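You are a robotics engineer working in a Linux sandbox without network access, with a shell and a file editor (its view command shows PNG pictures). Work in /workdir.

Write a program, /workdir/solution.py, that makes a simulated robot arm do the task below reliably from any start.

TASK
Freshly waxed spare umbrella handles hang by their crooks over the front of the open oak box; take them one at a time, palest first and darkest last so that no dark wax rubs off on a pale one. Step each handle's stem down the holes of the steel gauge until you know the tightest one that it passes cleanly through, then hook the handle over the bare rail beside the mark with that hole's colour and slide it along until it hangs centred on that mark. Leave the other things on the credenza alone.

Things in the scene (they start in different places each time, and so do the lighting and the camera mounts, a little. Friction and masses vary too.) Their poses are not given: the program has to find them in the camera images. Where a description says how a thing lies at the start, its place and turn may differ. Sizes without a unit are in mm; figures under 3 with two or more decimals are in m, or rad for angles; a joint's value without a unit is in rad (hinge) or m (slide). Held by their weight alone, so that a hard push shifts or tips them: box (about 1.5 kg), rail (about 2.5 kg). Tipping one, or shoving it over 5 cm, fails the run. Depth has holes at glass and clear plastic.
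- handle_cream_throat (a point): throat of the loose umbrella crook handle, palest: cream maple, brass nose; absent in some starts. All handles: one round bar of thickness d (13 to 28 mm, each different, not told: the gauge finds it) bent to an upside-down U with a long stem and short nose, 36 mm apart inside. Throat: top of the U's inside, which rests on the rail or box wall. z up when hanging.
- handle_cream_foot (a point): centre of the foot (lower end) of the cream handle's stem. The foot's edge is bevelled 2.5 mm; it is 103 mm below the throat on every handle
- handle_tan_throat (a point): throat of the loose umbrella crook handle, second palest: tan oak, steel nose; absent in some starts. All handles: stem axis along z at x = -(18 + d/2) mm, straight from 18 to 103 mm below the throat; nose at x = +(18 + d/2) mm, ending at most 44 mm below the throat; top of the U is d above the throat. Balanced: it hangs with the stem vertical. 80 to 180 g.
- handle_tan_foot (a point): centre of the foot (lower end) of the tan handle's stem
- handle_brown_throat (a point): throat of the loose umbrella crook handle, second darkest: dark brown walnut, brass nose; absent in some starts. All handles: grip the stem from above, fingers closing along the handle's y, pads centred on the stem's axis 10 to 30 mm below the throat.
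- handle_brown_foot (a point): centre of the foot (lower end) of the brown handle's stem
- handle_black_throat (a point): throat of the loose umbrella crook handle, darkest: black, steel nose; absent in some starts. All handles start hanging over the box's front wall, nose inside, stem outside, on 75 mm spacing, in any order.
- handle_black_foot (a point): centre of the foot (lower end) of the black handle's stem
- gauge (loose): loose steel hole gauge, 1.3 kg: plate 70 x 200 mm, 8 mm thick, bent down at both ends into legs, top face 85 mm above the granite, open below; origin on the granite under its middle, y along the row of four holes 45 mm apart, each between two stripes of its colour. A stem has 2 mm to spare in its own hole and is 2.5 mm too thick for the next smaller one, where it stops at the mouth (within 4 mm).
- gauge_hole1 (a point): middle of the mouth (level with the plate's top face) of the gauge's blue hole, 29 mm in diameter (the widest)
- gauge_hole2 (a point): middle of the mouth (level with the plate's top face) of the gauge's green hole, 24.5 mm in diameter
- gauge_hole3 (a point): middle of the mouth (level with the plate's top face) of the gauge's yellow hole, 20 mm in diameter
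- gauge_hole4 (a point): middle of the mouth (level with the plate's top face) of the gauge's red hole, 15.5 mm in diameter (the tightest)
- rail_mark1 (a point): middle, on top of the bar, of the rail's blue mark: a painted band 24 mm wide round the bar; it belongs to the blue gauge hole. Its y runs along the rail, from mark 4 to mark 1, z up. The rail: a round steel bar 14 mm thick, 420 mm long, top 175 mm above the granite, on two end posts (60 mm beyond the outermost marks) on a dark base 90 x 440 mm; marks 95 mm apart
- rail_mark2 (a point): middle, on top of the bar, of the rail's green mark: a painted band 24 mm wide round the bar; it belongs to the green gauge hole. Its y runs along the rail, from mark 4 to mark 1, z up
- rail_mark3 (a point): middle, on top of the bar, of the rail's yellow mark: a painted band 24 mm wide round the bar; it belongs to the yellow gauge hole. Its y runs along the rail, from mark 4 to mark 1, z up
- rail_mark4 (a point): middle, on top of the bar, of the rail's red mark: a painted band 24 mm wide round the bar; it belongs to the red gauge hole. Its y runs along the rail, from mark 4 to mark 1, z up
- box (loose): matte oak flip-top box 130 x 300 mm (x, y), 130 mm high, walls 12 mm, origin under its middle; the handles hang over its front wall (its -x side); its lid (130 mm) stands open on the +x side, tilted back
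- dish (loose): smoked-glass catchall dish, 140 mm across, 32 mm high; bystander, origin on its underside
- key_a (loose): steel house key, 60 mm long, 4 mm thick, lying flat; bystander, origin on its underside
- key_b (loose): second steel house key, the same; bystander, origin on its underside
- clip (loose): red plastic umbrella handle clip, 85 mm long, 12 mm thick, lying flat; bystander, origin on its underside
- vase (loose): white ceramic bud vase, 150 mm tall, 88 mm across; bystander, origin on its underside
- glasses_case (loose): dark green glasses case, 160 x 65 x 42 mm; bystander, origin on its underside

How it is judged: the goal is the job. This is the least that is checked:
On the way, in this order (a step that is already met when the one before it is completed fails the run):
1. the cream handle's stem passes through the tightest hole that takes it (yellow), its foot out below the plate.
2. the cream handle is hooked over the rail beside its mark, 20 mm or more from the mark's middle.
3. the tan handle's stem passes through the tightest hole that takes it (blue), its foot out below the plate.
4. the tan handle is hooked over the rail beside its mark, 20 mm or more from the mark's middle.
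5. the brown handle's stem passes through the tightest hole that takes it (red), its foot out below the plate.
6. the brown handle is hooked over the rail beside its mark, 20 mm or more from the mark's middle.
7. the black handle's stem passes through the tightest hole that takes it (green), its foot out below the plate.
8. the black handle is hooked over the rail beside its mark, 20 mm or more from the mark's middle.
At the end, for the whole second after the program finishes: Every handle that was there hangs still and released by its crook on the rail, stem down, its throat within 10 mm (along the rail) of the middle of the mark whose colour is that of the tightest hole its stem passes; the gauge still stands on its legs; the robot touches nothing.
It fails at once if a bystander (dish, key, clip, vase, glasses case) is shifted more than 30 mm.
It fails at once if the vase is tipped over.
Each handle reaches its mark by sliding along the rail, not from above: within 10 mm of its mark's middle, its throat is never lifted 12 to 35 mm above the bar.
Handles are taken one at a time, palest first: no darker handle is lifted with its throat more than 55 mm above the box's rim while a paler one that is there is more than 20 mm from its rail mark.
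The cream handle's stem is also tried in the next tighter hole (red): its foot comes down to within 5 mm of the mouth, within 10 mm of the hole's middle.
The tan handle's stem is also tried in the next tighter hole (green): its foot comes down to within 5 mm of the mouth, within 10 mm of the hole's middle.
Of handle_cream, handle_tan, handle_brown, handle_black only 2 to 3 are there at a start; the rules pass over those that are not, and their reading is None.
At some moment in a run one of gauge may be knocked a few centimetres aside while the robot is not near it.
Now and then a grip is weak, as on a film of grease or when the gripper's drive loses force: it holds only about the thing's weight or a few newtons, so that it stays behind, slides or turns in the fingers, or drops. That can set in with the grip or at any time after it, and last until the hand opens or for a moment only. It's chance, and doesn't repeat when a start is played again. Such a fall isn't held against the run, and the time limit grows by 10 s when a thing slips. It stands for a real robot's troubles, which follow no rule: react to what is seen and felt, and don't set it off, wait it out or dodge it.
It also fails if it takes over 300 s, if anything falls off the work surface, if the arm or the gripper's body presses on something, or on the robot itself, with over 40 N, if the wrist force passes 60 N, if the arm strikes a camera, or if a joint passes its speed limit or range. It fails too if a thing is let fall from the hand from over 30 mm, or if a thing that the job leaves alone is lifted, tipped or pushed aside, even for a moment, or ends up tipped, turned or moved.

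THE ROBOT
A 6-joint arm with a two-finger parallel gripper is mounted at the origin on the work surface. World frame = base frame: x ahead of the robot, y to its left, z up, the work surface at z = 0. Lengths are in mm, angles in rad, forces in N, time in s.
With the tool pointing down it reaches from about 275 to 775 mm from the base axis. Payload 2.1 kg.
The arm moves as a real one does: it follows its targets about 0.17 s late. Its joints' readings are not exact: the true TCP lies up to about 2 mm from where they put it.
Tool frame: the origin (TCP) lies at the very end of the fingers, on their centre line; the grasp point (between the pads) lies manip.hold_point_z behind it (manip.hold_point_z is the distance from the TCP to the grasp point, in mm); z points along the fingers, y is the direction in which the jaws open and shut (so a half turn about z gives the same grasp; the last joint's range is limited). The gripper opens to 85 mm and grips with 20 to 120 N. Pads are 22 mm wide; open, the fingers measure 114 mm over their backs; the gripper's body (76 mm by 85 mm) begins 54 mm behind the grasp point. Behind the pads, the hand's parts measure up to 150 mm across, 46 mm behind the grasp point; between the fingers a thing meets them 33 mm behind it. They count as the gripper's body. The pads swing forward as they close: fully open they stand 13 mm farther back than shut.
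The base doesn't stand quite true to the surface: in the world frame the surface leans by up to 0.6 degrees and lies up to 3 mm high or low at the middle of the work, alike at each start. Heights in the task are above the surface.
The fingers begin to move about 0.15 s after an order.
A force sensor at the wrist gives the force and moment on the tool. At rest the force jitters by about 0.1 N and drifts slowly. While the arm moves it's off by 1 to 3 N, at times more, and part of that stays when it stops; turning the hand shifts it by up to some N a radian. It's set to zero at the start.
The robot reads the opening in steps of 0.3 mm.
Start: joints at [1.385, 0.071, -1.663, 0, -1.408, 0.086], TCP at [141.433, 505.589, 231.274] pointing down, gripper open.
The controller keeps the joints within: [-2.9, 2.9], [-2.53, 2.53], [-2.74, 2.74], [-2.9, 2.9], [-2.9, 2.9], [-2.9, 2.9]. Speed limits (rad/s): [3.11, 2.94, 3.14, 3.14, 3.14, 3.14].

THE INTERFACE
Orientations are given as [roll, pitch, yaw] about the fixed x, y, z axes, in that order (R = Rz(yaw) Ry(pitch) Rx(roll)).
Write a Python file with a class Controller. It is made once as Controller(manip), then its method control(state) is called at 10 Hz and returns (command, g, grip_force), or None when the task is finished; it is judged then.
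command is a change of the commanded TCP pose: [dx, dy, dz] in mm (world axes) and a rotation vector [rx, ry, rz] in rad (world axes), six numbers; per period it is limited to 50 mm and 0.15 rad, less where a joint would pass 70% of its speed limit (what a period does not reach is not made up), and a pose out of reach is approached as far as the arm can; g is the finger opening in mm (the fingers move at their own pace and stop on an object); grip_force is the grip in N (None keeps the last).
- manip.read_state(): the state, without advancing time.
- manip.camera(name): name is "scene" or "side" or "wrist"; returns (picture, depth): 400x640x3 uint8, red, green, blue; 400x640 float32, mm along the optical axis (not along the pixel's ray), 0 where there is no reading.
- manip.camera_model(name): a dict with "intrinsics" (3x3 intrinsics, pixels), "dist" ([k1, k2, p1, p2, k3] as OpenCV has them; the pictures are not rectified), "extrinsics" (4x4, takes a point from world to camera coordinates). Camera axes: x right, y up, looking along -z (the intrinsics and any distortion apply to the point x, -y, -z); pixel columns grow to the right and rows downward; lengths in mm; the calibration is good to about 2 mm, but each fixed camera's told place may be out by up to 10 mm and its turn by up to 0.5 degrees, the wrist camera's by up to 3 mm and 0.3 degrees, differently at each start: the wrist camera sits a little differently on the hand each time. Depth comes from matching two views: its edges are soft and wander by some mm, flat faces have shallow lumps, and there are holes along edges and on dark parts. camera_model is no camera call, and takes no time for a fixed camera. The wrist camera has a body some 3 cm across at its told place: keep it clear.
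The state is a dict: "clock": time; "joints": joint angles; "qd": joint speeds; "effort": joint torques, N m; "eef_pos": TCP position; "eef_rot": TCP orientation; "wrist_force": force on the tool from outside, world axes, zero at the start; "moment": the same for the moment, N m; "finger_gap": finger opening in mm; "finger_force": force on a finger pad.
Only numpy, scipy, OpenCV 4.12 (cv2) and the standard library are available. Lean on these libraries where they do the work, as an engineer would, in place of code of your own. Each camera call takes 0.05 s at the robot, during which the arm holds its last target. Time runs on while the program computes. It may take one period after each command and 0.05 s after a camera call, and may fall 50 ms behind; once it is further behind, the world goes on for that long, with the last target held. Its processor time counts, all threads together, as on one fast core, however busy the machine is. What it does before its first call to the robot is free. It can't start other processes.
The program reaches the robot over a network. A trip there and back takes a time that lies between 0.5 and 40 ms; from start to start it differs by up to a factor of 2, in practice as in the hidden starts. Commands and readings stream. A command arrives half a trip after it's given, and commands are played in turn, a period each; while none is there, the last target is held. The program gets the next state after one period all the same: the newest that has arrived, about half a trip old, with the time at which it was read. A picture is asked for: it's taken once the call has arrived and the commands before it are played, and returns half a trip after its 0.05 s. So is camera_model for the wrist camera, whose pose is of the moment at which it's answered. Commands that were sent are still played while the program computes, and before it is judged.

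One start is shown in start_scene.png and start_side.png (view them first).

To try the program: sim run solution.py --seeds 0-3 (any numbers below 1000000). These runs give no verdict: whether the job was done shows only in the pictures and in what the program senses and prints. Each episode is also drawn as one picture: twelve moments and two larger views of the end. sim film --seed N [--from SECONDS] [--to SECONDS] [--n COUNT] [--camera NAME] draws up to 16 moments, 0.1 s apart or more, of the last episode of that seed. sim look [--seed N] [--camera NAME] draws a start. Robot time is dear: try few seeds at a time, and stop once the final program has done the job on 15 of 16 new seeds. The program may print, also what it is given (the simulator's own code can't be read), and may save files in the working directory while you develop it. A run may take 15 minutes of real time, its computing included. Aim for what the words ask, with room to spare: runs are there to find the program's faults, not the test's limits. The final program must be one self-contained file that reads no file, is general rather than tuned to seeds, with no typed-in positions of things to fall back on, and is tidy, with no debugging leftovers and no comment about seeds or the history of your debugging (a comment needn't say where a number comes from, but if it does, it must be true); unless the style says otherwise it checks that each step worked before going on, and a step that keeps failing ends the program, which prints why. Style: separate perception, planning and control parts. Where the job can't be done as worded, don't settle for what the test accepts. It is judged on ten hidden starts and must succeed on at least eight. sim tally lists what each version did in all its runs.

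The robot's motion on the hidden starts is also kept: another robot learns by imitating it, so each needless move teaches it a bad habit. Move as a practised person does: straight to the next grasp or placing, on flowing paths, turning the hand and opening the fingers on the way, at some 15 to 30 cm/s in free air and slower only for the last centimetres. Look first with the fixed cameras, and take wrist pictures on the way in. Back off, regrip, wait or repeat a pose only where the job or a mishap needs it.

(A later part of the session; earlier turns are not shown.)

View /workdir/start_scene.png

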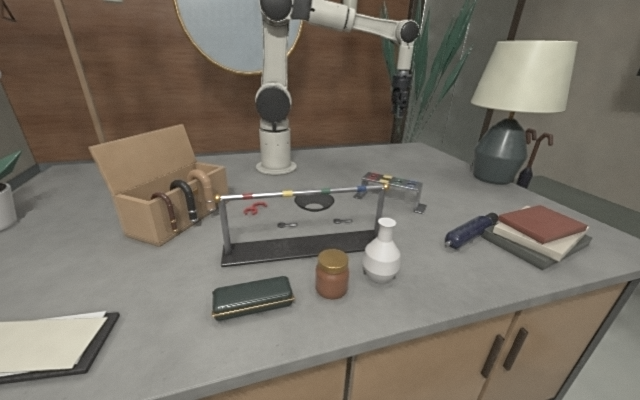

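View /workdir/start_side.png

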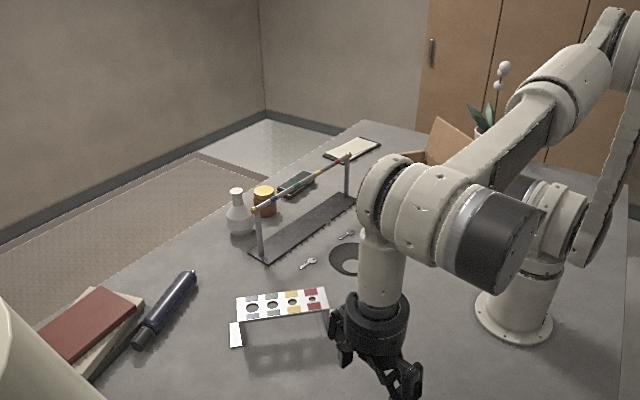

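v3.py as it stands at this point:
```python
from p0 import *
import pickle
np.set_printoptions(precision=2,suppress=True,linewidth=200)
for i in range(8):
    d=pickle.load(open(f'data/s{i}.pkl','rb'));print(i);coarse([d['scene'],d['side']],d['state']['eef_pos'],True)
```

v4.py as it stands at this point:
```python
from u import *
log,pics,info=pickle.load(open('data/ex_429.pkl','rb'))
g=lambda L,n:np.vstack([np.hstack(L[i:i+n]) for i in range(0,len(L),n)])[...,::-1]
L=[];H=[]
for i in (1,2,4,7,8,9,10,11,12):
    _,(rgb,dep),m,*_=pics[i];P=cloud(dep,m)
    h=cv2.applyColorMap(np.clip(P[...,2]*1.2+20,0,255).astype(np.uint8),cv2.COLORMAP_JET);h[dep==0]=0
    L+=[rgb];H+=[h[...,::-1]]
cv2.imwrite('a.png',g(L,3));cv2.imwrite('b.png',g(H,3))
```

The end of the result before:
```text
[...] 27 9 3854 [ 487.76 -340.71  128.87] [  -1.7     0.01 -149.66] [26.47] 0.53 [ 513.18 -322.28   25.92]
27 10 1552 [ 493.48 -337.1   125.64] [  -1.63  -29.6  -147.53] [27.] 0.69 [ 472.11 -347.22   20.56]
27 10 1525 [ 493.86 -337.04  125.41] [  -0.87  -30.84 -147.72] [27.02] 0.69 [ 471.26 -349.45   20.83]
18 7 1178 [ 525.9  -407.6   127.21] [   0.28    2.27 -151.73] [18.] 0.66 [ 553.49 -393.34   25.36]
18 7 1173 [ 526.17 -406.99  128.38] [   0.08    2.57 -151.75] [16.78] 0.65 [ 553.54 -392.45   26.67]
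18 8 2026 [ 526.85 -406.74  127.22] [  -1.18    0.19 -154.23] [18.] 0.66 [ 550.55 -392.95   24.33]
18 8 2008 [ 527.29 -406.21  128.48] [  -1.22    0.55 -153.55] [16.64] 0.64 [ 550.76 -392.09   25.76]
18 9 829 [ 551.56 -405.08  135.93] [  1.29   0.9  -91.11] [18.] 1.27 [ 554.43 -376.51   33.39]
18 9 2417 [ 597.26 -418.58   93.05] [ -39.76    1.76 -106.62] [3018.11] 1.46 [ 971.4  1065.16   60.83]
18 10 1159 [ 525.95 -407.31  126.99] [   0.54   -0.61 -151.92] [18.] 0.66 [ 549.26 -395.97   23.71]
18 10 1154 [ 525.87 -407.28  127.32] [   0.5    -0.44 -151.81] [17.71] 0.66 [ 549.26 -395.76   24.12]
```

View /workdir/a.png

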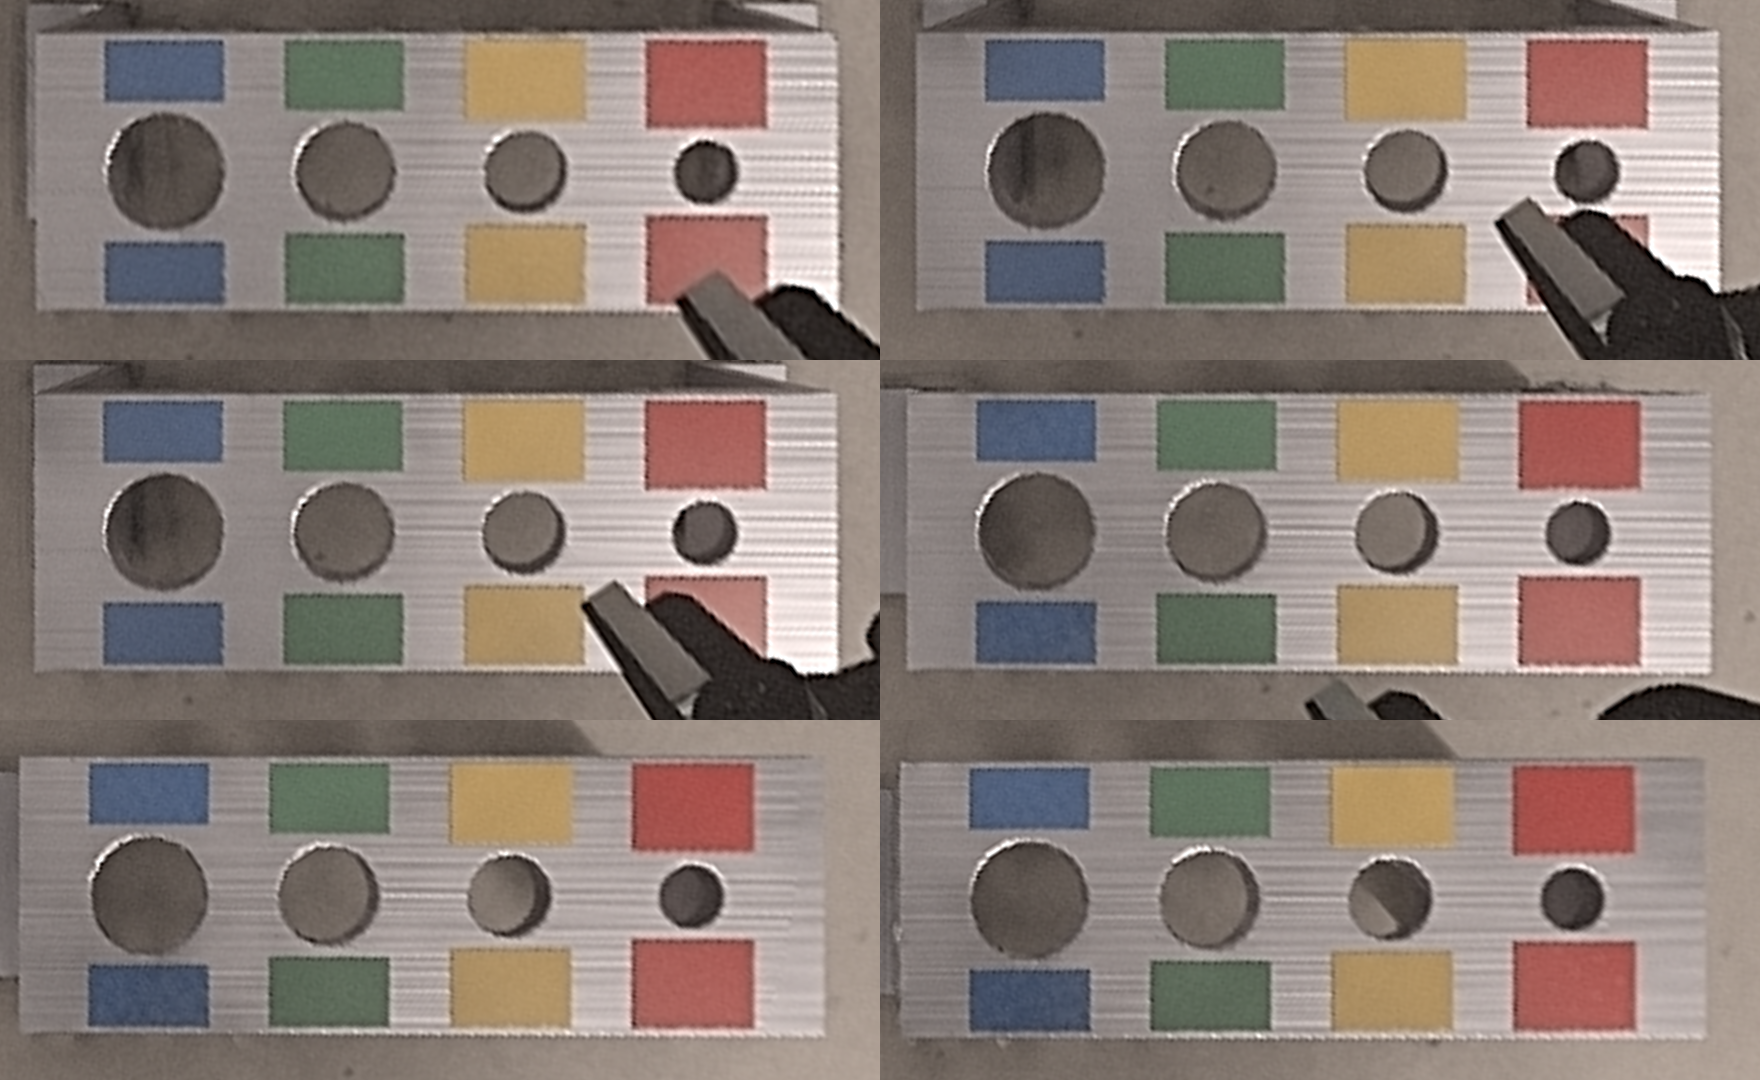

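```bash
cd /workdir; cat > solution.py <<'E'
"""Gauge the umbrella handles, palest first, and slide each to its mark on the rail.

Perception turns pictures into poses, planning turns poses into tool paths, and control
plays the paths, feels for contact and checks each step. Lengths are in mm, angles in rad,
forces in N. Poses are 4x4 matrices. Holes and marks are indexed widest first.
"""
from collections import deque
from dataclasses import dataclass

import cv2
import numpy as np
from scipy import ndimage, optimize
from scipy.spatial import cKDTree
from scipy.spatial.transform import Rotation, Slerp

cv2.setNumThreads(1)

COLOURS = ("blue", "green", "yellow", "red")
PAINT_HUES = np.radians([-95, 163, 85, 25])  # angles in the a-b plane of CIELAB
WOODS = ("cream", "tan", "brown", "black")

HOLE_DIAMETERS = np.array([29.0, 24.5, 20.0, 15.5])
HOLE_Y = 45.0 * np.array([1.5, 0.5, -0.5, -1.5])
PLATE_HALF = np.array([35.0, 100.0])
PLATE_TOP = 85.0
STRIPE_INNER = HOLE_DIAMETERS / 2 + 3.0
STRIPE_OUTER = 33.0
STRIPE_HALF = 15.0

MARK_Y = 95.0 * np.array([1.5, 0.5, -0.5, -1.5])
MARK_HALF = 12.0
BAR_TOP = 175.0
BAR_RADIUS = 7.0

BOX_RIM = 130.0
FRONT_WALL_X = -59.0

CROOK_RADIUS = 18.0
FOOT_DROP = 103.0
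NOSE_DROP = 44.0

PERIOD = 0.1
UP = np.array([0.0, 0.0, 1.0])


class Failure(Exception):
    """A step cannot be completed; the program stops."""


class Slip(Exception):
    """The handle has moved in the fingers or left them."""


# ---------------------------------------------------------------------------- geometry

def pose(position=(0, 0, 0), yaw=0.0, pitch=0.0, roll=0.0):
    result = np.eye(4)
    result[:3, :3] = Rotation.from_euler("xyz", [roll, pitch, yaw]).as_matrix()
    result[:3, 3] = position
    return result


def shifted(frame, offset):
    """The pose moved by an offset in world axes."""
    result = frame.copy()
    result[:3, 3] += offset
    return result


def to_world(frame, points):
    return np.asarray(points) @ frame[:3, :3].T + frame[:3, 3]


def to_local(frame, points):
    return (np.asarray(points) - frame[:3, 3]) @ frame[:3, :3]


def yaw_of(frame):
    return np.arctan2(-frame[0, 1], frame[1, 1])


def wrap(angle):
    return (angle + np.pi) % (2 * np.pi) - np.pi


def difference(start, end):
    """Translation and rotation vector, in world axes, that take one pose to another."""
    turn = Rotation.from_matrix(end[:3, :3] @ start[:3, :3].T)
    return np.r_[end[:3, 3] - start[:3, 3], turn.as_rotvec()]


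def advanced(frame, step):
    """The pose after a step as `difference` gives it."""
    result = shifted(frame, step[:3])
    result[:3, :3] = Rotation.from_rotvec(step[3:]).as_matrix() @ frame[:3, :3]
    return result


def between(start, end, share):
    return advanced(start, share * difference(start, end))


def stem_point(thickness, drop=FOOT_DROP):
    """A point on the stem's axis in the handle's frame; by default the foot."""
    return np.array([-CROOK_RADIUS - thickness / 2, 0.0, -drop])


@dataclass
class Handle:
    name: str
    frame: np.ndarray  # its throat, where it was last seen at rest
    thickness: float
    hole: int = None  # the tightest hole that it passes, once gauged


# -------------------------------------------------------------------------- perception

class Lens:
    """A camera's mapping between pixels and rays."""

    def __init__(self, model):
        self.matrix, self.dist = np.array(model["intrinsics"]), np.array(model["dist"])
        pixels = np.dstack(np.meshgrid(np.arange(640), np.arange(400))).astype(np.float32)
        flat = cv2.undistortPoints(pixels.reshape(-1, 1, 2), self.matrix, self.dist)
        x, y = flat.reshape(400, 640, 2).transpose(2, 0, 1)
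        self.rays = np.dstack([x, -y, -np.ones_like(x)])

    def project(self, points):
        pixels, _ = cv2.projectPoints(points.reshape(-1, 3) * [1, -1, -1], np.zeros(3),
                                      np.zeros(3), self.matrix, self.dist)
        return pixels.reshape(*points.shape[:-1], 2).astype(np.float32)


class View:
    """A picture with its world points; points on depth edges are left out."""

    def __init__(self, lens, frame, picture, depth):
        self.lens, self.frame, self.picture, self.depth = lens, frame, picture, depth
        kernel = np.ones((3, 3), np.uint8)
        jump = cv2.dilate(depth, kernel) - cv2.erode(np.where(depth > 0, depth, np.inf), kernel)
        sound = np.flatnonzero((depth > 0) & (jump < 6 + 0.03 * depth))
        cloud = cv2.transform(lens.rays * depth[..., None], frame[:3])
        self.points = cloud.reshape(-1, 3).take(sound, axis=0)
        self.colours = picture.reshape(-1, 3).take(sound, axis=0)

    def sample(self, points):
        """Colours at a 2D array of world points, and whether each is in plain sight."""
        local = to_local(self.frame, points)
        pixels = self.lens.project(local)
        depth = cv2.remap(self.depth, pixels, None, cv2.INTER_NEAREST)
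        return cv2.remap(self.picture, pixels, None, cv2.INTER_LINEAR), depth > -local[..., 2] - 10

    def around(self, centre, half_size):
        """Points and colours inside an upright box."""
        low, high = np.subtract(centre, half_size), np.add(centre, half_size)
        inside = np.flatnonzero(cv2.inRange(self.points[None], low.astype(float), high.astype(float)))
        return self.points[inside].astype(float), self.colours[inside]


def thinned(values, count):
    return values[np.linspace(0, len(values) - 1, min(count, len(values))).astype(int)]


def clusters(points, cell, least):
    """Index sets of the points that hang together in plan view, largest first."""
    if len(points) == 0:
        return []
    cells = ((points[:, :2] - points[:, :2].min(0)) / cell).astype(int)
    counts = np.zeros(cells.max(0) + 1)
    np.add.at(counts, tuple(cells.T), 1)
    labels, number = ndimage.label(counts >= least, np.ones((3, 3)))
    labels = labels[tuple(cells.T)]
    return sorted((np.flatnonzero(labels == k + 1) for k in range(number)), key=len, reverse=True)


def outline(points, height):
    """Frame (y along the longer side) and size of the points' rectangle in plan view."""
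    along = np.linalg.eigh(np.cov(points[:, :2].T))[1][:, 1]
    frame = pose([0, 0, height], np.arctan2(-along[0], along[1]))
    low, high = np.percentile(to_local(frame, points)[:, :2], [1, 99], axis=0)
    return frame @ pose([*(low + high) / 2, 0]), high - low


def chroma(colours):
    lab = cv2.cvtColor(colours.reshape(1, -1, 3), cv2.COLOR_RGB2Lab)
    return lab.reshape(colours.shape)[..., 1:] - 128.0


def paint_of(colours):
    """Index of the paint of each colour, or -1 where it is none of the four."""
    tint = chroma(colours)
    off = abs(wrap(np.arctan2(tint[..., 1:], tint[..., :1]) - PAINT_HUES))
    painted = (np.linalg.norm(tint, axis=-1) > np.take([7, 7, 15, 14], off.argmin(-1)))
    return np.where(painted & (off.min(-1) < 0.5), off.argmin(-1), -1)


def level(view):
    """Keep a fixed view's points within the arm's reach, with heights above the surface."""
    radius = np.hypot(view.points[:, 0], view.points[:, 1])
    keep = (radius > 180) & (radius < 880) & (view.points[:, 0] > 0) & (view.points[:, 2] > -40)
    view.points, view.colours = view.points[keep], view.colours[keep]
    low = thinned(view.points[view.points[:, 2] < 30], 3000)
    basis = np.c_[low[:, :2], np.ones(len(low))]
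    plane = np.array([0, 0, np.median(low[:, 2])])
    for tolerance in (15, 8, 4, 4):
        near = abs(basis @ plane - low[:, 2]) < tolerance
        plane = np.linalg.lstsq(basis[near], low[near, 2], rcond=None)[0]
    view.points[:, 2] -= view.points[:, :2] @ plane[:2] + plane[2]


def best_outline(points, size, height, cell, least, what):
    """Frame of the cluster of points whose outline is most like the given size."""
    found = [outline(points[k], height) for k in clusters(points, cell, least)[:8] if len(k) > 25]
    misfits = [abs(extent - size).sum() for _, extent in found]
    if not found or min(misfits) > 0.45 * sum(size):
        raise Failure(f"the fixed cameras do not show the {what}")
    return found[np.argmin(misfits)][0]


def survey(views, tool):
    """Rough frames of the box, rail and gauge, and the tops of other tall things."""
    for view in views:
        level(view)
    points = np.vstack([view.points for view in views])
    points = points[(points[:, 2] > 50) & (points[:, 2] < 240)].astype(float)
    hand = (np.hypot(*(points[:, :2] - tool[:2, 3]).T) < 120) & (points[:, 2] > tool[2, 3] - 40)
    points = points[~hand]

    lid = best_outline(points[points[:, 2] > 195], (20, 290), 0, 15, 2, "box")
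    walls = to_local(lid, points[points[:, 2] < BOX_RIM + 5])
    if walls[(abs(walls[:, :2]) < [170, 150]).all(1), 0].mean() > 0:
        lid = lid @ pose(yaw=np.pi)
    box = lid @ pose([-90, 0, 0])
    points = points[(abs(to_local(box, points)[:, :2] - [5, 0]) > [120, 170]).any(1)]

    rail = best_outline(points[abs(points[:, 2] - BAR_TOP + 3) < 13], (25, 425), BAR_TOP, 30, 1, "rail")
    gauge = best_outline(points[abs(points[:, 2] - PLATE_TOP) < 7], 2 * PLATE_HALF, PLATE_TOP, 12, 2, "gauge")
    for frame, half in ((rail, [35, 245]), (gauge, PLATE_HALF + 25)):
        points = points[(abs(to_local(frame, points)[:, :2]) > half).any(1)]
    cells, counts = np.unique(np.round(points / 15), axis=0, return_counts=True)
    return box, rail, gauge, 15 * cells[counts > 3]


def handle_distance(local, thickness):
    """Signed distance to a handle's surface from points in its frame."""
    x, y, z = local[..., 0], local[..., 1], local[..., 2]
    across = np.hypot(x, np.maximum(z + CROOK_RADIUS, 0)) - CROOK_RADIUS - thickness / 2
    beyond = -z - np.where(x < 0, FOOT_DROP, NOSE_DROP)
    return np.maximum(np.hypot(across, y) - thickness / 2, beyond)


def fit_handle(points, frame, thickness, usable, stiffness, gates=(6, 3, 2)):
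    """Refine a handle's pose and thickness on the points near its surface.

    `usable` picks points by their place in the handle's frame; `stiffness` holds the shift,
    the turn and the thickness to the first guess. Also gives the mask of the points that fit.
    """
    def placed(change):
        return frame @ advanced(np.eye(4), change[:6])

    def misfit(change, near):
        distance = handle_distance(to_local(placed(change), near), thickness + change[6])
        return np.r_[distance / (1 + distance ** 2) ** 0.25, change * stiffness]

    def within(gate):
        local = to_local(placed(change), points)
        return usable(local) & (abs(handle_distance(local, thickness + change[6])) < gate)

    change = np.zeros(7)
    for gate in gates:
        near = thinned(points[within(gate)], 700)
        change = optimize.least_squares(misfit, change, args=(near,), method="lm", ftol=1e-3,
                                        x_scale=[1, 1, 1, 0.02, 0.02, 0.02, 1]).x
    return placed(change), thickness + change[6], within(1.5)


def find_hanging(view, frame, thickness):
    """Pose, thickness and colour of the handle that hangs near a pose, or None."""
    def clear_of_support(local):
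        return (local[:, 2] > 4) | (local[:, 0] < 2 - CROOK_RADIUS)

    points, colours = view.around(frame[:3, 3] - 35 * UP, [65, 65, 75])
    beside = abs(to_local(frame, points)[:, 1]) < 30
    points, colours = points[beside], colours[beside]
    frame, thickness, fits = fit_handle(points, frame, thickness, clear_of_support,
                                        [0.1, 0.1, 0.3, 40, 40, 15, 0.5], (8, 4, 2))
    crown = to_local(frame, points)[:, 2] > 6
    if fits.sum() < 120 or (fits & crown).sum() < 0.6 * crown.sum() or not 9 < thickness < 32:
        return None
    return frame, thickness, np.median(colours[fits], axis=0)


def find_handles(view, box):
    """The handles on the box's front wall, palest first."""
    points, colours = view.around(box[:3, 3], [300, 300, 200])
    surface = abs(points[:, 2]) < 12
    rim = np.median(points[surface, 2][::20]) + BOX_RIM
    grey = np.median(colours[surface][::20], axis=0)
    points = points[(points[:, 2] > rim + 6) & (points[:, 2] < rim + 36)]
    points = points[(abs(to_local(box, points)[:, :2] - [FRONT_WALL_X, 0]) < [65, 165]).all(1)]
    found = []
    for crown in (points[k] for k in clusters(points, 5, 3)[:5] if len(k) > 40):
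        top = np.percentile(crown[:, 2], 95)
        middle = crown[crown[:, 2] > top - 4].mean(0)
        seen = find_hanging(view, pose([*middle[:2], rim], yaw_of(box)), np.clip(top - rim, 13, 28))
        if seen:
            found.append(seen)
    if not found:
        return []
    # Log lightness against the surface, and log red over green, of the four woods.
    woods = np.array([[0.25, 0.0], [0.0, 0.24], [-0.75, 0.28], [-1.0, -0.03]])
    tints = np.log([(colour + 1) / grey for _, _, colour in found])
    looks = np.c_[tints[:, 1], tints[:, 0] - tints[:, 1]]
    cost = (((woods[:, None] - looks) * [1, 4]) ** 2).sum(-1)
    return [Handle(WOODS[w], *found[k][:2]) for w, k in zip(*optimize.linear_sum_assignment(cost))]


def find_held(view, tool, held, thickness):
    """Pose of the gripped handle in the tool's frame, or None if none is seen there."""
    points = to_local(tool, view.around(to_world(tool, [0, 0, 30]), [90, 90, 90])[0])
    aside = abs(points[:, 1] - held[1, 3])
    points = points[(points[:, 2] > -50) & (aside < np.where(points[:, 2] > 4, thickness / 2 + 3, 0.3 * thickness))]
    frame, _, fits = fit_handle(points, held, thickness, lambda local: local[:, 2] > 6 - FOOT_DROP,
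                                [0.2, 0.2, 0.5, 100, 10, 300, 100])
    return frame if fits.sum() > 150 else None


def gauge_distance(local, paint):
    """How far points in the gauge's frame lie outside their stripe or, if bare, the plate."""
    x, y = abs(local[..., 0]), local[..., 1]
    stripe = np.hypot(x - np.clip(x, STRIPE_INNER[paint], STRIPE_OUTER),
                      np.maximum(abs(y - HOLE_Y[paint]) - STRIPE_HALF, 0))
    hole = np.clip(np.round(1.5 - y / 45), 0, 3).astype(int)
    plate = np.max([x - PLATE_HALF[0], abs(y) - PLATE_HALF[1], np.zeros_like(x),
                    HOLE_DIAMETERS[hole] / 2 - np.hypot(x, y - HOLE_Y[hole])], axis=0)
    return np.where(paint < 0, plate, stripe)


def align_to_stripes(view, gauge):
    """Correct the gauge's frame by where the picture shows the edges of its stripes."""
    edges = []
    for paint, (y, inner) in enumerate(zip(HOLE_Y, STRIPE_INNER)):
        for side in (-1, 1):
            for along in np.linspace(-11, 11, 5):
                edges += [(side * inner, y + along, -side, 0, paint),
                          (side * STRIPE_OUTER, y + along, side, 0, paint)]
            for x in np.linspace(inner + 3, STRIPE_OUTER - 3, 4):
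                edges += [(side * x, y + end * STRIPE_HALF, 0, end, paint) for end in (-1, 1)]
    edges = np.array(edges)
    places, normals, hues = edges[:, :2], edges[:, 2:4], PAINT_HUES[edges[:, 4].astype(int)]
    levers = np.c_[normals, places[:, 0] * normals[:, 1] - places[:, 1] * normals[:, 0]]
    steps = np.linspace(-3, 3, 13)
    lines = np.pad(places[:, None] + steps[:, None] * normals[:, None], ((0, 0), (0, 0), (0, 1)))
    for _ in range(2):
        colours, visible = view.sample(to_world(gauge, lines))
        strength = (chroma(colours) * np.c_[np.cos(hues), np.sin(hues)][:, None]).sum(-1)
        inside, outside = strength[:, :3].mean(1), strength[:, -3:].mean(1)
        good = visible.all(1) & (inside - outside > 6)
        if (abs(normals[good]).sum(0) < 6).any():
            break
        filled = (strength.mean(1) - outside)[good] / (inside - outside)[good]
        offsets = (filled - 0.5) * 6.5
        x, y, turn = optimize.least_squares(lambda c: levers[good] @ c - offsets, np.zeros(3),
                                            loss="soft_l1", f_scale=0.3, ftol=1e-3).x
        gauge = gauge @ pose([x, y, 0], turn)
    return gauge


def find_gauge(view, rough):
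    """Frame of the gauge's top face, y towards the widest hole, or None."""
    points, colours = view.around([*rough[:2, 3], PLATE_TOP], [200, 200, 11])
    if len(points) < 500:
        return None
    top = np.median(points[:, 2])
    flat = thinned(np.flatnonzero(abs(points[:, 2] - top) < 3.5), 400)
    points, paint = points[flat], paint_of(colours[flat])
    if (paint >= 0).sum() < 20:
        return None
    centre = np.r_[points[paint >= 0, :2].mean(0), top]

    def placed(guess):
        return pose(centre, guess[2]) @ pose([guess[0], guess[1], 0])

    def misfit(guess):
        return gauge_distance(to_local(placed(guess), points), paint)

    guesses = [(x, -HOLE_Y[paint[paint >= 0]].mean(), yaw)
               for x in (-16, 0, 16) for yaw in np.arange(0, 2 * np.pi, 0.2)]
    guesses.sort(key=lambda guess: np.minimum(misfit(guess), 25).sum())
    fit = min((optimize.least_squares(misfit, guess, loss="cauchy", f_scale=2, ftol=1e-3,
                                      x_scale=[1, 1, 0.02]) for guess in guesses[:3]),
              key=lambda result: result.cost)
    if np.mean(fit.fun[paint >= 0] < 2) < 0.75:
        return None
    return align_to_stripes(view, placed(fit.x))


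def find_rail(view, rough):
    """Frame on top of the bar, midway between the marks, y towards blue; or None."""
    points, colours = view.around(rough[:3, 3] - 4 * UP, [260, 260, 14])
    local = to_local(rough, points)
    near = (abs(local[:, :2]) < [40, 195]).all(1)
    points, colours, local = points[near], colours[near], thinned(local[near], 600)
    if len(points) < 300:
        return None
    lines = np.array([(x, slope) for x in np.arange(-30, 31, 2.0) for slope in np.arange(-0.1, 0.11, 0.02)])
    on_line = abs(local[:, 0] - lines[:, :1] - lines[:, 1:] * local[:, 1]) < BAR_RADIUS
    best = on_line.sum(1).argmax()
    x, y, z = local[on_line[best]].T
    axis = optimize.least_squares(
        lambda c: np.hypot(x - c[0] - c[1] * y, z - c[2] - c[3] * y) - BAR_RADIUS,
        [*lines[best], np.median(z) - BAR_RADIUS, 0], loss="cauchy", f_scale=0.7, ftol=1e-4,
        x_scale=[1, 0.01, 1, 0.01]).x
    bar = rough @ pose([axis[0], 0, axis[2] + BAR_RADIUS], yaw=-axis[1], roll=axis[3])

    local = to_local(bar, points)
    on_bar = np.hypot(local[:, 0], local[:, 2] + BAR_RADIUS) < BAR_RADIUS + 2
    y, paint = local[on_bar, 1], paint_of(colours[on_bar])
    y, paint = y[paint >= 0], paint[paint >= 0]
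    shifts = np.arange(-60, 60.1, 0.5)
    votes = np.array([(abs(way * y - MARK_Y[paint] - shifts[:, None]) < MARK_HALF).sum(1) for way in (1, -1)])
    flipped = votes.max(1).argmax()
    shift = shifts[votes[flipped] >= 0.97 * votes.max()].mean()
    on_mark = abs((1 - 2 * flipped) * y - MARK_Y[paint] - shift) < MARK_HALF
    if (np.bincount(paint[on_mark], minlength=4) > 25).sum() < 2:
        return None
    return bar @ pose(yaw=np.pi * flipped) @ pose([0, shift, 0])


# ---------------------------------------------------------------------------- planning

FREE_SPEED = 270.0
NEAR_SPEED = 120.0
TURN_SPEED = 1.0
GRIP_DROP = 17.0  # of the pads' centre below the throat
HOOK_OFFSET = 35.0  # along the rail from the mark's middle


def edge_points(frame, corners):
    """Points along a polyline given in a frame."""
    return to_world(frame, np.vstack([np.linspace(a, b, 30) for a, b in zip(corners, corners[1:])]))


class Planner:
    """Knows where things stand; chooses tool poses and the paths between them."""

    def __init__(self, box, rail, gauge, clutter, hold_point):
        self.box, self.rail, self.gauge, self.clutter = box, rail, gauge, clutter
        self.hold_point = hold_point
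        self.hung = []

    def obstacles(self):
        """Points along the tops of everything that the hand must pass over."""
        crowns = BOX_RIM + 28
        return np.vstack([
            self.clutter,
            edge_points(self.box, [(65, 150, BOX_RIM), (-65, 150, BOX_RIM), (-85, 125, crowns),
                                   (-85, -125, crowns), (-65, -150, BOX_RIM), (65, -150, BOX_RIM),
                                   (100, -150, 260), (100, 150, 260), (65, 150, BOX_RIM)]),
            edge_points(self.rail, [(0, -215, 5), (0, 215, 5)]),
            edge_points(self.gauge, [(-25, -95, 0), (-25, 95, 0), (25, 95, 0), (25, -95, 0)]),
            *(edge_points(h.frame, [(-30, 0, h.thickness), (30, 0, h.thickness)]) for h in self.hung)])

    def route(self, start, goal, load=()):
        """Waypoints of a path drawn taut over the obstacles; `load` is points in the tool's frame."""
        parts = [((0, y, 0), 35) for y in (-25, 25)] + [((0, y, -60), 55) for y in (-40, 40)]
        parts += [(point, 35) for point in load]
        shares = np.linspace(0, 1, 25)
        step = difference(start, goal)
        frames = np.array([advanced(start, share * step) for share in shares])
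        radius = np.hypot(frames[:, 0, 3], frames[:, 1, 3])
        frames[:, :2, 3] *= np.maximum(1, min(330, radius[0], radius[-1]) / radius)[:, None]
        obstacles = self.obstacles()
        tree = cKDTree(obstacles[:, :2])
        lift = np.zeros(len(shares))
        for part, reach in parts:
            places = frames[:, :3, :3] @ part + frames[:, :3, 3]
            tops = [obstacles[near, 2].max(initial=0) for near in tree.query_ball_point(places[:, :2], reach)]
            lift = np.maximum(lift, np.array(tops) + 22 - places[:, 2])
        slopes = optimize.isotonic_regression(np.diff(lift), increasing=False).x
        frames[:, 2, 3] += lift[0] + np.r_[0, np.cumsum(slopes)]
        return [(frame, FREE_SPEED) for frame in frames] + [(goal, 1.5 * NEAR_SPEED)]

    def box_lookout(self, tool):
        """A tool pose over the near end of the front wall, from which all handles show."""
        along = np.clip(to_local(self.box, tool[:3, 3])[1], -40, 40)
        return self.box @ pose([FRONT_WALL_X + 15, along, BOX_RIM + 110], pitch=np.pi)

    def grasp(self, handle):
        """The tool on the stem, with its camera on the side away from the nose."""
        pads = to_world(handle.frame, stem_point(handle.thickness, GRIP_DROP))
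        return pose(pads - self.hold_point * UP, yaw_of(handle.frame), np.pi)

    def gauge_yaw(self, hole, now):
        """The handle's yaw at the gauge: least turning that keeps the stripes in sight."""
        stripes = to_world(self.gauge, [(x, y, 0) for x in (-24, 24) for y in HOLE_Y])
        mouth = to_world(self.gauge, [0, HOLE_Y[hole], 0])
        then = yaw_of(self.on_rail(hole))

        def cost(yaw):
            local = to_local(pose(mouth, yaw), stripes)
            seen = np.sum(local[:, 0] < 0.5 * abs(local[:, 1]) - 5)
            return wrap(yaw - now) ** 2 + wrap(yaw - then) ** 2 + 2 * max(0, 5 - seen)

        facing_base = np.arctan2(-mouth[1], -mouth[0])
        return min(facing_base + np.linspace(-2, 2, 41), key=cost)

    def at_mouth(self, hole, thickness, yaw):
        """The upright handle with its foot in the middle of a hole's mouth."""
        return pose(to_world(self.gauge, [0, HOLE_Y[hole], 0]), yaw) @ pose(-stem_point(thickness))

    def on_rail(self, mark, offset=0.0):
        """The handle hanging at or beside a mark, its nose towards the robot."""
        throat = to_world(self.rail, [0, MARK_Y[mark] + offset, 0])
        return pose(throat, yaw_of(self.rail) + np.pi * (self.rail[:2, 0] @ throat[:2] > 0))

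    def hook_offset(self, mark):
        """The side of a mark to hook on: clear of posts and handles, else nearer the gauge."""
        def cost(side):
            neighbour = mark - side
            way = np.linalg.norm(self.on_rail(mark, side)[:3, 3] - self.gauge[:3, 3])
            return neighbour not in range(4), any(h.hole == neighbour for h in self.hung), way

        return HOOK_OFFSET * min((-1, 1), key=cost)


# ----------------------------------------------------------------------------- control

GRIP_FORCE = 80.0
FINGER_ROOM = 24.0  # opening beyond the stem's thickness
TRIES = 4


class Arm:
    """Motion and sensing. Methods that take time are generators of commands."""

    SMOOTHING = np.array([1, 2, 2, 1]) / 6

    def __init__(self, manip):
        self.manip = manip
        self.state = manip.read_state()
        model = manip.camera_model("wrist")
        self.lens = Lens(model)
        self.mount = np.linalg.inv(model["extrinsics"] @ self.tool)
        self.opening = self.state["finger_gap"]
        self.commanded = self.tool
        self.targets = deque([self.tool] * len(self.SMOOTHING), len(self.SMOOTHING))

    @property
    def tool(self):
        return pose(self.state["eef_pos"], *self.state["eef_rot"][::-1])

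    @property
    def target(self):
        return self.targets[-1]

    @property
    def force(self):
        return np.array(self.state["wrist_force"])

    @property
    def gap(self):
        return self.state["finger_gap"]

    def fixed_view(self, name):
        model = self.manip.camera_model(name)
        return View(Lens(model), np.linalg.inv(model["extrinsics"]), *self.manip.camera(name))

    def look(self):
        """A wrist view, and the tool's pose at the start of the camera call's 0.05 s."""
        self.state = self.manip.read_state()
        before, asked = self.tool, self.state["clock"]
        picture, depth = self.manip.camera("wrist")
        self.state = self.manip.read_state()
        tool = between(self.tool, before, 0.05 / max(self.state["clock"] - asked, 0.05))
        return View(self.lens, tool @ self.mount, picture, depth), tool

    def step(self, target, smooth=True):
        """One period towards a target; averaging the last targets rounds corners and ramps speed."""
        self.targets.extend([target] * (1 if smooth else len(self.SMOOTHING)))
        command = self.SMOOTHING @ [difference(self.commanded, frame) for frame in self.targets]
        self.commanded = advanced(self.commanded, command)
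        yield command, self.opening, GRIP_FORCE

    def follow(self, waypoints):
        """Run through (pose, speed) waypoints; the arm is still under way at the end."""
        frames, times = [self.target], [0.0]
        for frame, speed in waypoints:
            way, turn = np.linalg.norm(difference(frames[-1], frame).reshape(2, 3), axis=1)
            frames.append(frame)
            times.append(times[-1] + max(way / speed, turn / TURN_SPEED, 1e-6))
        frames = np.array(frames)
        turning = Slerp(times, Rotation.from_matrix(frames[:, :3, :3]))
        for time in np.linspace(0, times[-1], int(np.ceil(times[-1] / PERIOD)) + 1)[1:]:
            target = pose([np.interp(time, times, axis) for axis in frames[:, :3, 3].T])
            target[:3, :3] = turning(time).as_matrix()
            yield from self.step(target)

    def arrive(self, within=1.0):
        """Let the arm catch up with its target, making up any way that the robot cut short."""
        for _ in range(20):
            was = self.tool
            if np.linalg.norm(difference(was, self.target)[:3]) < within:
                return
            yield from self.step(self.target)
        raise Failure("the arm does not reach its target")

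    def set_fingers(self, opening):
        """Open or close the fingers and wait until they stand."""
        self.opening = opening
        for period in range(20):
            was = self.gap
            yield from self.step(self.target)
            if period >= 2 and abs(self.gap - was) < 0.4:
                return


class Controller:
    """The job, step by step."""

    def __init__(self, manip):
        self.arm = Arm(manip)
        self.plan = None
        self.held = None  # the gripped handle's pose in the tool's frame
        self.job = self.run()

    def control(self, state):
        self.arm.state = state
        try:
            return next(self.job, None)
        except Failure as failure:
            print(f"Stopped: {failure}.")
            return None

    def run(self):
        arm = self.arm
        views = [arm.fixed_view(name) for name in ("scene", "side")]
        self.plan = Planner(*survey(views, arm.tool), arm.manip.hold_point_z)
        arm.opening = 28 + FINGER_ROOM
        yield from arm.follow(self.plan.route(arm.target, self.plan.box_lookout(arm.tool)))
        yield from arm.arrive(45)
        handles = find_handles(arm.look()[0], self.plan.box)
        for handle in handles:
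            yield from self.pick(handle)
            yield from self.gauge(handle)
            yield from self.hang(handle)
        yield from arm.arrive(3)

    def tool_for(self, frame):
        return frame @ np.linalg.inv(self.held)

    def carry(self, handle, frame):
        foot = stem_point(handle.thickness)
        load = to_world(self.held, [foot, [-foot[0], 0, -NOSE_DROP]])
        yield from self.arm.follow(self.plan.route(self.arm.target, self.tool_for(frame), load))

    def look_holding(self, handle):
        view, tool = self.arm.look()
        held = find_held(view, tool, self.held, handle.thickness)
        if held is None:
            raise Failure("lost")
        self.held = held
        return view

    def pick(self, handle):
        arm, plan = self.arm, self.plan
        arm.opening = handle.thickness + FINGER_ROOM
        grasp = plan.grasp(handle)
        yield from arm.follow(plan.route(arm.target, shifted(grasp, 110 * UP))
                              + [(shifted(grasp, 72 * UP), NEAR_SPEED)])
        seen = find_hanging(arm.look()[0], handle.frame, handle.thickness)
        handle.frame, handle.thickness = seen[:2]
        grasp = plan.grasp(handle)
        yield from arm.follow([(shifted(grasp, 55 * UP), NEAR_SPEED), (grasp, NEAR_SPEED)])
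        yield from arm.arrive(8)
        yield from arm.set_fingers(0)
        handle.thickness = arm.gap
        self.held = np.linalg.inv(arm.tool) @ handle.frame
        yield from arm.follow([(shifted(grasp, 60 * UP), 1.5 * NEAR_SPEED)])
        self.look_holding(handle)

    def gauge(self, handle):
        arm, plan = self.arm, self.plan
        hole = max(np.sum(HOLE_DIAMETERS > handle.thickness) - 1, 0)
        yaw = plan.gauge_yaw(hole, yaw_of(handle.frame))
        yield from self.carry(handle, shifted(plan.at_mouth(hole, handle.thickness, yaw), 50 * UP))
        plan.gauge = find_gauge(self.look_holding(handle), plan.gauge)
        yaw = plan.gauge_yaw(hole, yaw_of(handle.frame))
        mouth = self.tool_for(plan.at_mouth(hole, handle.thickness, yaw))
        yield from arm.follow([(shifted(mouth, 30 * UP), NEAR_SPEED), (shifted(mouth, 14 * UP), NEAR_SPEED)])
        yield from arm.arrive(2)
        plan.gauge = find_gauge(self.look_holding(handle), plan.gauge)
        while hole < 4:
            mouth = self.tool_for(plan.at_mouth(hole, handle.thickness, yaw))
            passed = yield from self.try_hole(mouth)
            print(handle.name, COLOURS[hole], passed)
            yield from arm.follow([(shifted(arm.target, (mouth[2, 3] + 18 - arm.target[2, 3]) * UP), 70)])
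            if not passed:
                break
            handle.hole = hole
            hole += 1

    def try_hole(self, mouth):
        arm = self.arm
        yield from arm.follow([(shifted(mouth, 12 * UP), NEAR_SPEED), (shifted(mouth, 3 * UP), 50)])
        yield from arm.arrive(1.5)
        rest = arm.force
        for _ in range(60):
            force = arm.force - rest
            depth = mouth[2, 3] - arm.tool[2, 3]
            if force[2] > 4:
                return False
            if depth > 16:
                return True
            yield from arm.step(shifted(arm.target, -UP * (0.7 if depth < 4 else 3)), smooth=False)

    def hang(self, handle):
        arm, plan = self.arm, self.plan
        offset = plan.hook_offset(handle.hole)
        yield from self.carry(handle, shifted(plan.on_rail(handle.hole, offset), 130 * UP))
        yield from arm.arrive(30)
        plan.rail = find_rail(self.look_holding(handle), plan.rail)
        offset = plan.hook_offset(handle.hole)
        hook = self.tool_for(plan.on_rail(handle.hole, offset))
        yield from arm.follow([(shifted(hook, 125 * UP), FREE_SPEED), (shifted(hook, 50 * UP), FREE_SPEED), (shifted(hook, 4 * UP), NEAR_SPEED)])
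        yield from arm.arrive(1.5)
        rest = arm.force
        for _ in range(20):
            if (arm.force - rest)[2] > 1.5:
                break
            yield from arm.step(shifted(arm.target, -UP * 0.6), smooth=False)
        yield from arm.step(shifted(arm.target, UP * 1.0), smooth=False)
        yield from arm.follow([(shifted(arm.target, -offset * plan.rail[:3, 1]), 50)])
        yield from arm.arrive(1.5)
        handle.frame = arm.tool @ self.held
        yield from arm.set_fingers(handle.thickness + FINGER_ROOM)
        yield from arm.follow([(shifted(arm.target, 90 * UP), 1.5 * NEAR_SPEED)])
        seen = find_hanging(arm.look()[0], handle.frame, handle.thickness)
        print(seen and to_local(plan.rail, seen[0][:3, 3]) - [0, MARK_Y[handle.hole], 0])
        plan.hung.append(handle)
E
cat > devtail.py <<'E'

# ---- dev logging
import pickle as _pk, time as _tm, traceback as _tb
np.set_printoptions(precision=1,suppress=True,linewidth=200)
_L={'log':[],'calls':[],'pics':[]};_C=[None]
def _f(r):
    if isinstance(r,np.ndarray) and r.shape==(4,4): return str(np.r_[r[:3,3],Rotation.from_matrix(r[:3,:3]).as_euler('xyz',degrees=True)])
    if isinstance(r,np.ndarray) and r.size>20: return str(r.shape)
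    if isinstance(r,(list,tuple)): return '('+', '.join(_f(x) for x in r)+')'
    if isinstance(r,Handle): return r.name+_f((r.frame,r.thickness))
    if isinstance(r,float): return '%.1f'%r
    return str(r)
def _w(n):
    g=globals()[n]
    def f(*a,**k):
        t=_tm.process_time();r=g(*a,**k);t=_tm.process_time()-t
        _L['calls'].append((n,len(_L['pics'])-1,_pk.loads(_pk.dumps(a[1:])),'%.1f #%d %s %dms %s'%(_C[0].arm.state['clock'],len(_L['pics'])-1,n,t*1000,_f(r))));return r
    globals()[n]=f
for _n in [n for n in globals() if n.startswith('find_') or n=='survey']:_w(_n)
_vi=View.__init__
def _v(s,lens,frame,p,d):
    _vi(s,lens,frame,p,d);_L['pics'].append(({'intrinsics':lens.matrix,'dist':lens.dist},frame,p,d,_C[0].arm.state['clock']))
View.__init__=_v
_K=Controller
class Controller(_K):
    def control(s,st):
        _C[0]=s
        try:r=_K.control(s,st)
        except Exception:print(_tb.format_exc());r=None
        g=s.job;names=[]
        while g is not None and hasattr(g,'gi_code'):
            names.append(g.gi_code.co_name);n=g.gi_yieldfrom
            if n is None and g.gi_frame is not None:n=g.gi_frame.f_locals.get('steps')
            g=n
        _L['log'].append((st,s.arm.commanded,'/'.join(names[1:-1])))
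        if r is None:
            fn='data/r_%d.pkl'%abs(_L['pics'][0][1][1,3]*1000);_pk.dump(_L,open(fn,'wb'));print('LOG',fn)
        return r
E
cat > dr.sh <<'E'
#!/bin/bash
cat solution.py devtail.py $2 > dev.py
sim run dev.py --seeds $1 > last.txt
awk '/^seed [0-9]+:/{s=$2;sub(":","",s)} /LOG/{system("mv "$2" data/run"s".pkl")}' last.txt
grep -v LOG last.txt
E
chmod +x dr.sh
cat > sh.py <<'E'
import sys,pickle,numpy as np,cv2
np.set_printoptions(precision=1,suppress=True,linewidth=200)
L=pickle.load(open(f'data/run{sys.argv[1]}.pkl','rb'));m=sys.argv[2]
if m=='c':
    for c in L['calls']:print(c[3])
if m=='l':
    for st,c,n in L['log']:
        if float(sys.argv[3])<=st['clock']<=float(sys.argv[4]):print('%.2f'%st['clock'],st['eef_pos'],c[:3,3]-st['eef_pos'],'F',st['wrist_force'],'g %.1f %.0f'%(st['finger_gap'],st['finger_force']),n)
if m=='p':
    I=[int(a) for a in sys.argv[3:]] or range(2,len(L['pics']));P=[]
    for i in I:
        p=L['pics'][i][2][...,::-1].copy();cv2.putText(p,'%d %.1f'%(i,L['pics'][i][4]),(5,25),0,.8,(0,255,255),2);P.append(p)
    n=3 if len(P)<13 else 5
    while len(P)%n:P.append(P[0]*0)
    im=np.vstack([np.hstack(P[i:i+n]) for i in range(0,len(P),n)]);cv2.imwrite('a.png',cv2.resize(im,None,fx=3/n,fy=3/n,interpolation=cv2.INTER_AREA))
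E
cat > t1.py <<'E'
exec(open('solution.py').read());import pickle,time,scipy;print(scipy.__version__)
exec(open('devtail.py').read().split('def _w')[0])
for i in range(8):
    d=pickle.load(open(f'data/s{i}.pkl','rb'));t=time.time()
    r=survey([View(Lens(d[n][1]),np.linalg.inv(d[n][1]['extrinsics']),*d[n][0]) for n in('scene','side')],pose(d['state']['eef_pos']));print(_f(r),time.time()-t)
    if i==4:box,rail,gauge,_=r
log,pics,info=pickle.load(open('data/ex_429.pkl','rb'));le=Lens(pics[0][2])
for i,p in enumerate(pics):
    t=time.time();v=View(le,np.linalg.inv(p[2]['extrinsics']),*p[1]);t1=time.time()
    r=find_gauge(v,gauge) if i<7 else find_handles(v,box) if i<11 else find_rail(v,rail)
    print(i,_f(r),int((t1-t)*1e3),int((time.time()-t1)*1e3))
E
python3 t1.py
```

```text
1.16.1
([ 493.4 -210.9    0.     0.     0.   -94. ], [690.   34.1 175.    0.    0.    7.2], [436.8 186.2  85.    0.    0.   46.8], (229, 3)) 0.1480715274810791
([ 500.1 -227.1    0.     0.     0.   -83.5], [626.1 113.  175.    0.    0.   -2.5], [386.5 282.9  85.    0.    0.   58.3], (210, 3)) 0.12688922882080078
([ 398.  -285.7    0.     0.     0.  -123.4], [651.8  21.  175.    0.    0.    2.3], [366.6 404.6  85.    0.    0.  130.4], (212, 3)) 0.12230873107910156
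([ 396.2 -257.3    0.     0.     0.  -132. ], [657.   46.2 175.    0.    0.    4.4], [391.6 320.7  85.    0.    0.   56.5], (218, 3)) 0.11280536651611328
([ 429.2 -335.6    0.     0.     0.  -148.1], [678.7  -9.1 175.    0.    0.    6.9], [382.  345.8  85.    0.    0.   67. ], (215, 3)) 0.10731005668640137
([ 389.6 -379.5    0.     0.     0.  -145.5], [683.  -48.8 175.    0.    0.    6. ], [382.3 238.   85.    0.    0.   31. ], (196, 3)) 0.10863757133483887
([ 491.8 -375.1    0.     0.     0.  -110.7], [534.1  49.  175.    0.    0.    5.7], [557.8 371.2  85.    0.    0.   65.4], (218, 3)) 0.10780143737792969
([ 491.9 -330.9    0.     0.     0.  -128.6], [603.8   8.  175.    0.    0.    5.8], [519.3 359.5  85.    0.    0.  -19.2], (196, 3)) 0.11302828788757324
0 [ 384.1  347.5   85.9    0.     0.  -112.9] 11 162
1 [ 384.6  349.2   86.     0.     0.  -112.7] 9 45
2 [ 384.8  349.3   86.1    0.     0.  -112.7] 7 50
3 [ 388.5  344.1   86.3    0.     0.  -112.7] 5 43
4 [ 390.6  341.4   86.3    0.     0.  -112.7] 6 52
5 [ 388.3  344.5   86.4    0.     0.  -112.6] 7 50
6 [ 385.1  350.    86.4    0.     0.  -112.7] 7 50
7 (cream([ 526.6 -406.7  128.5   -0.1    1.5 -151.9], 16.6), tan([ 487.7 -341.   129.2   -0.7    0.5 -148.6], 25.9), black([ 407.4 -208.9  130.1   -1.    -0.2 -148.8], 21.9)) 6 72
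8 (cream([ 527.3 -406.2  128.3   -1.2    0.4 -153.7], 16.7), tan([ 487.6 -341.1  128.2   -0.7   -0.2 -148.9], 26.9), black([ 407.7 -208.9  130.    -0.5   -0.4 -147.9], 22.2)) 6 86
9 (cream([ 543.3 -400.1  128.9   -1.4   -0.1 -130.5], 10.5), tan([ 487.9 -340.8  128.8   -1.    -0.2 -149.4], 26.6), black([ 408.4 -208.7  130.5   -0.3    0.1 -147.1], 21.7)) 10 86
10 (cream([ 525.8 -407.3  127.7    0.1   -0.2 -152. ], 17.4), tan([ 486.  -341.7  128.6   -1.2    0.  -149. ], 26.4), black([ 406.  -209.8  130.2   -1.     0.1 -148.3], 21.8)) 7 64
11 [679.3  -5.5 172.4   0.5   0.    6. ] 7 14
12 [679.6  -5.5 172.4   0.5   0.    5.9] 6 15
13 [679.1  -0.3 172.7   0.3   0.    5.8] 7 10
```

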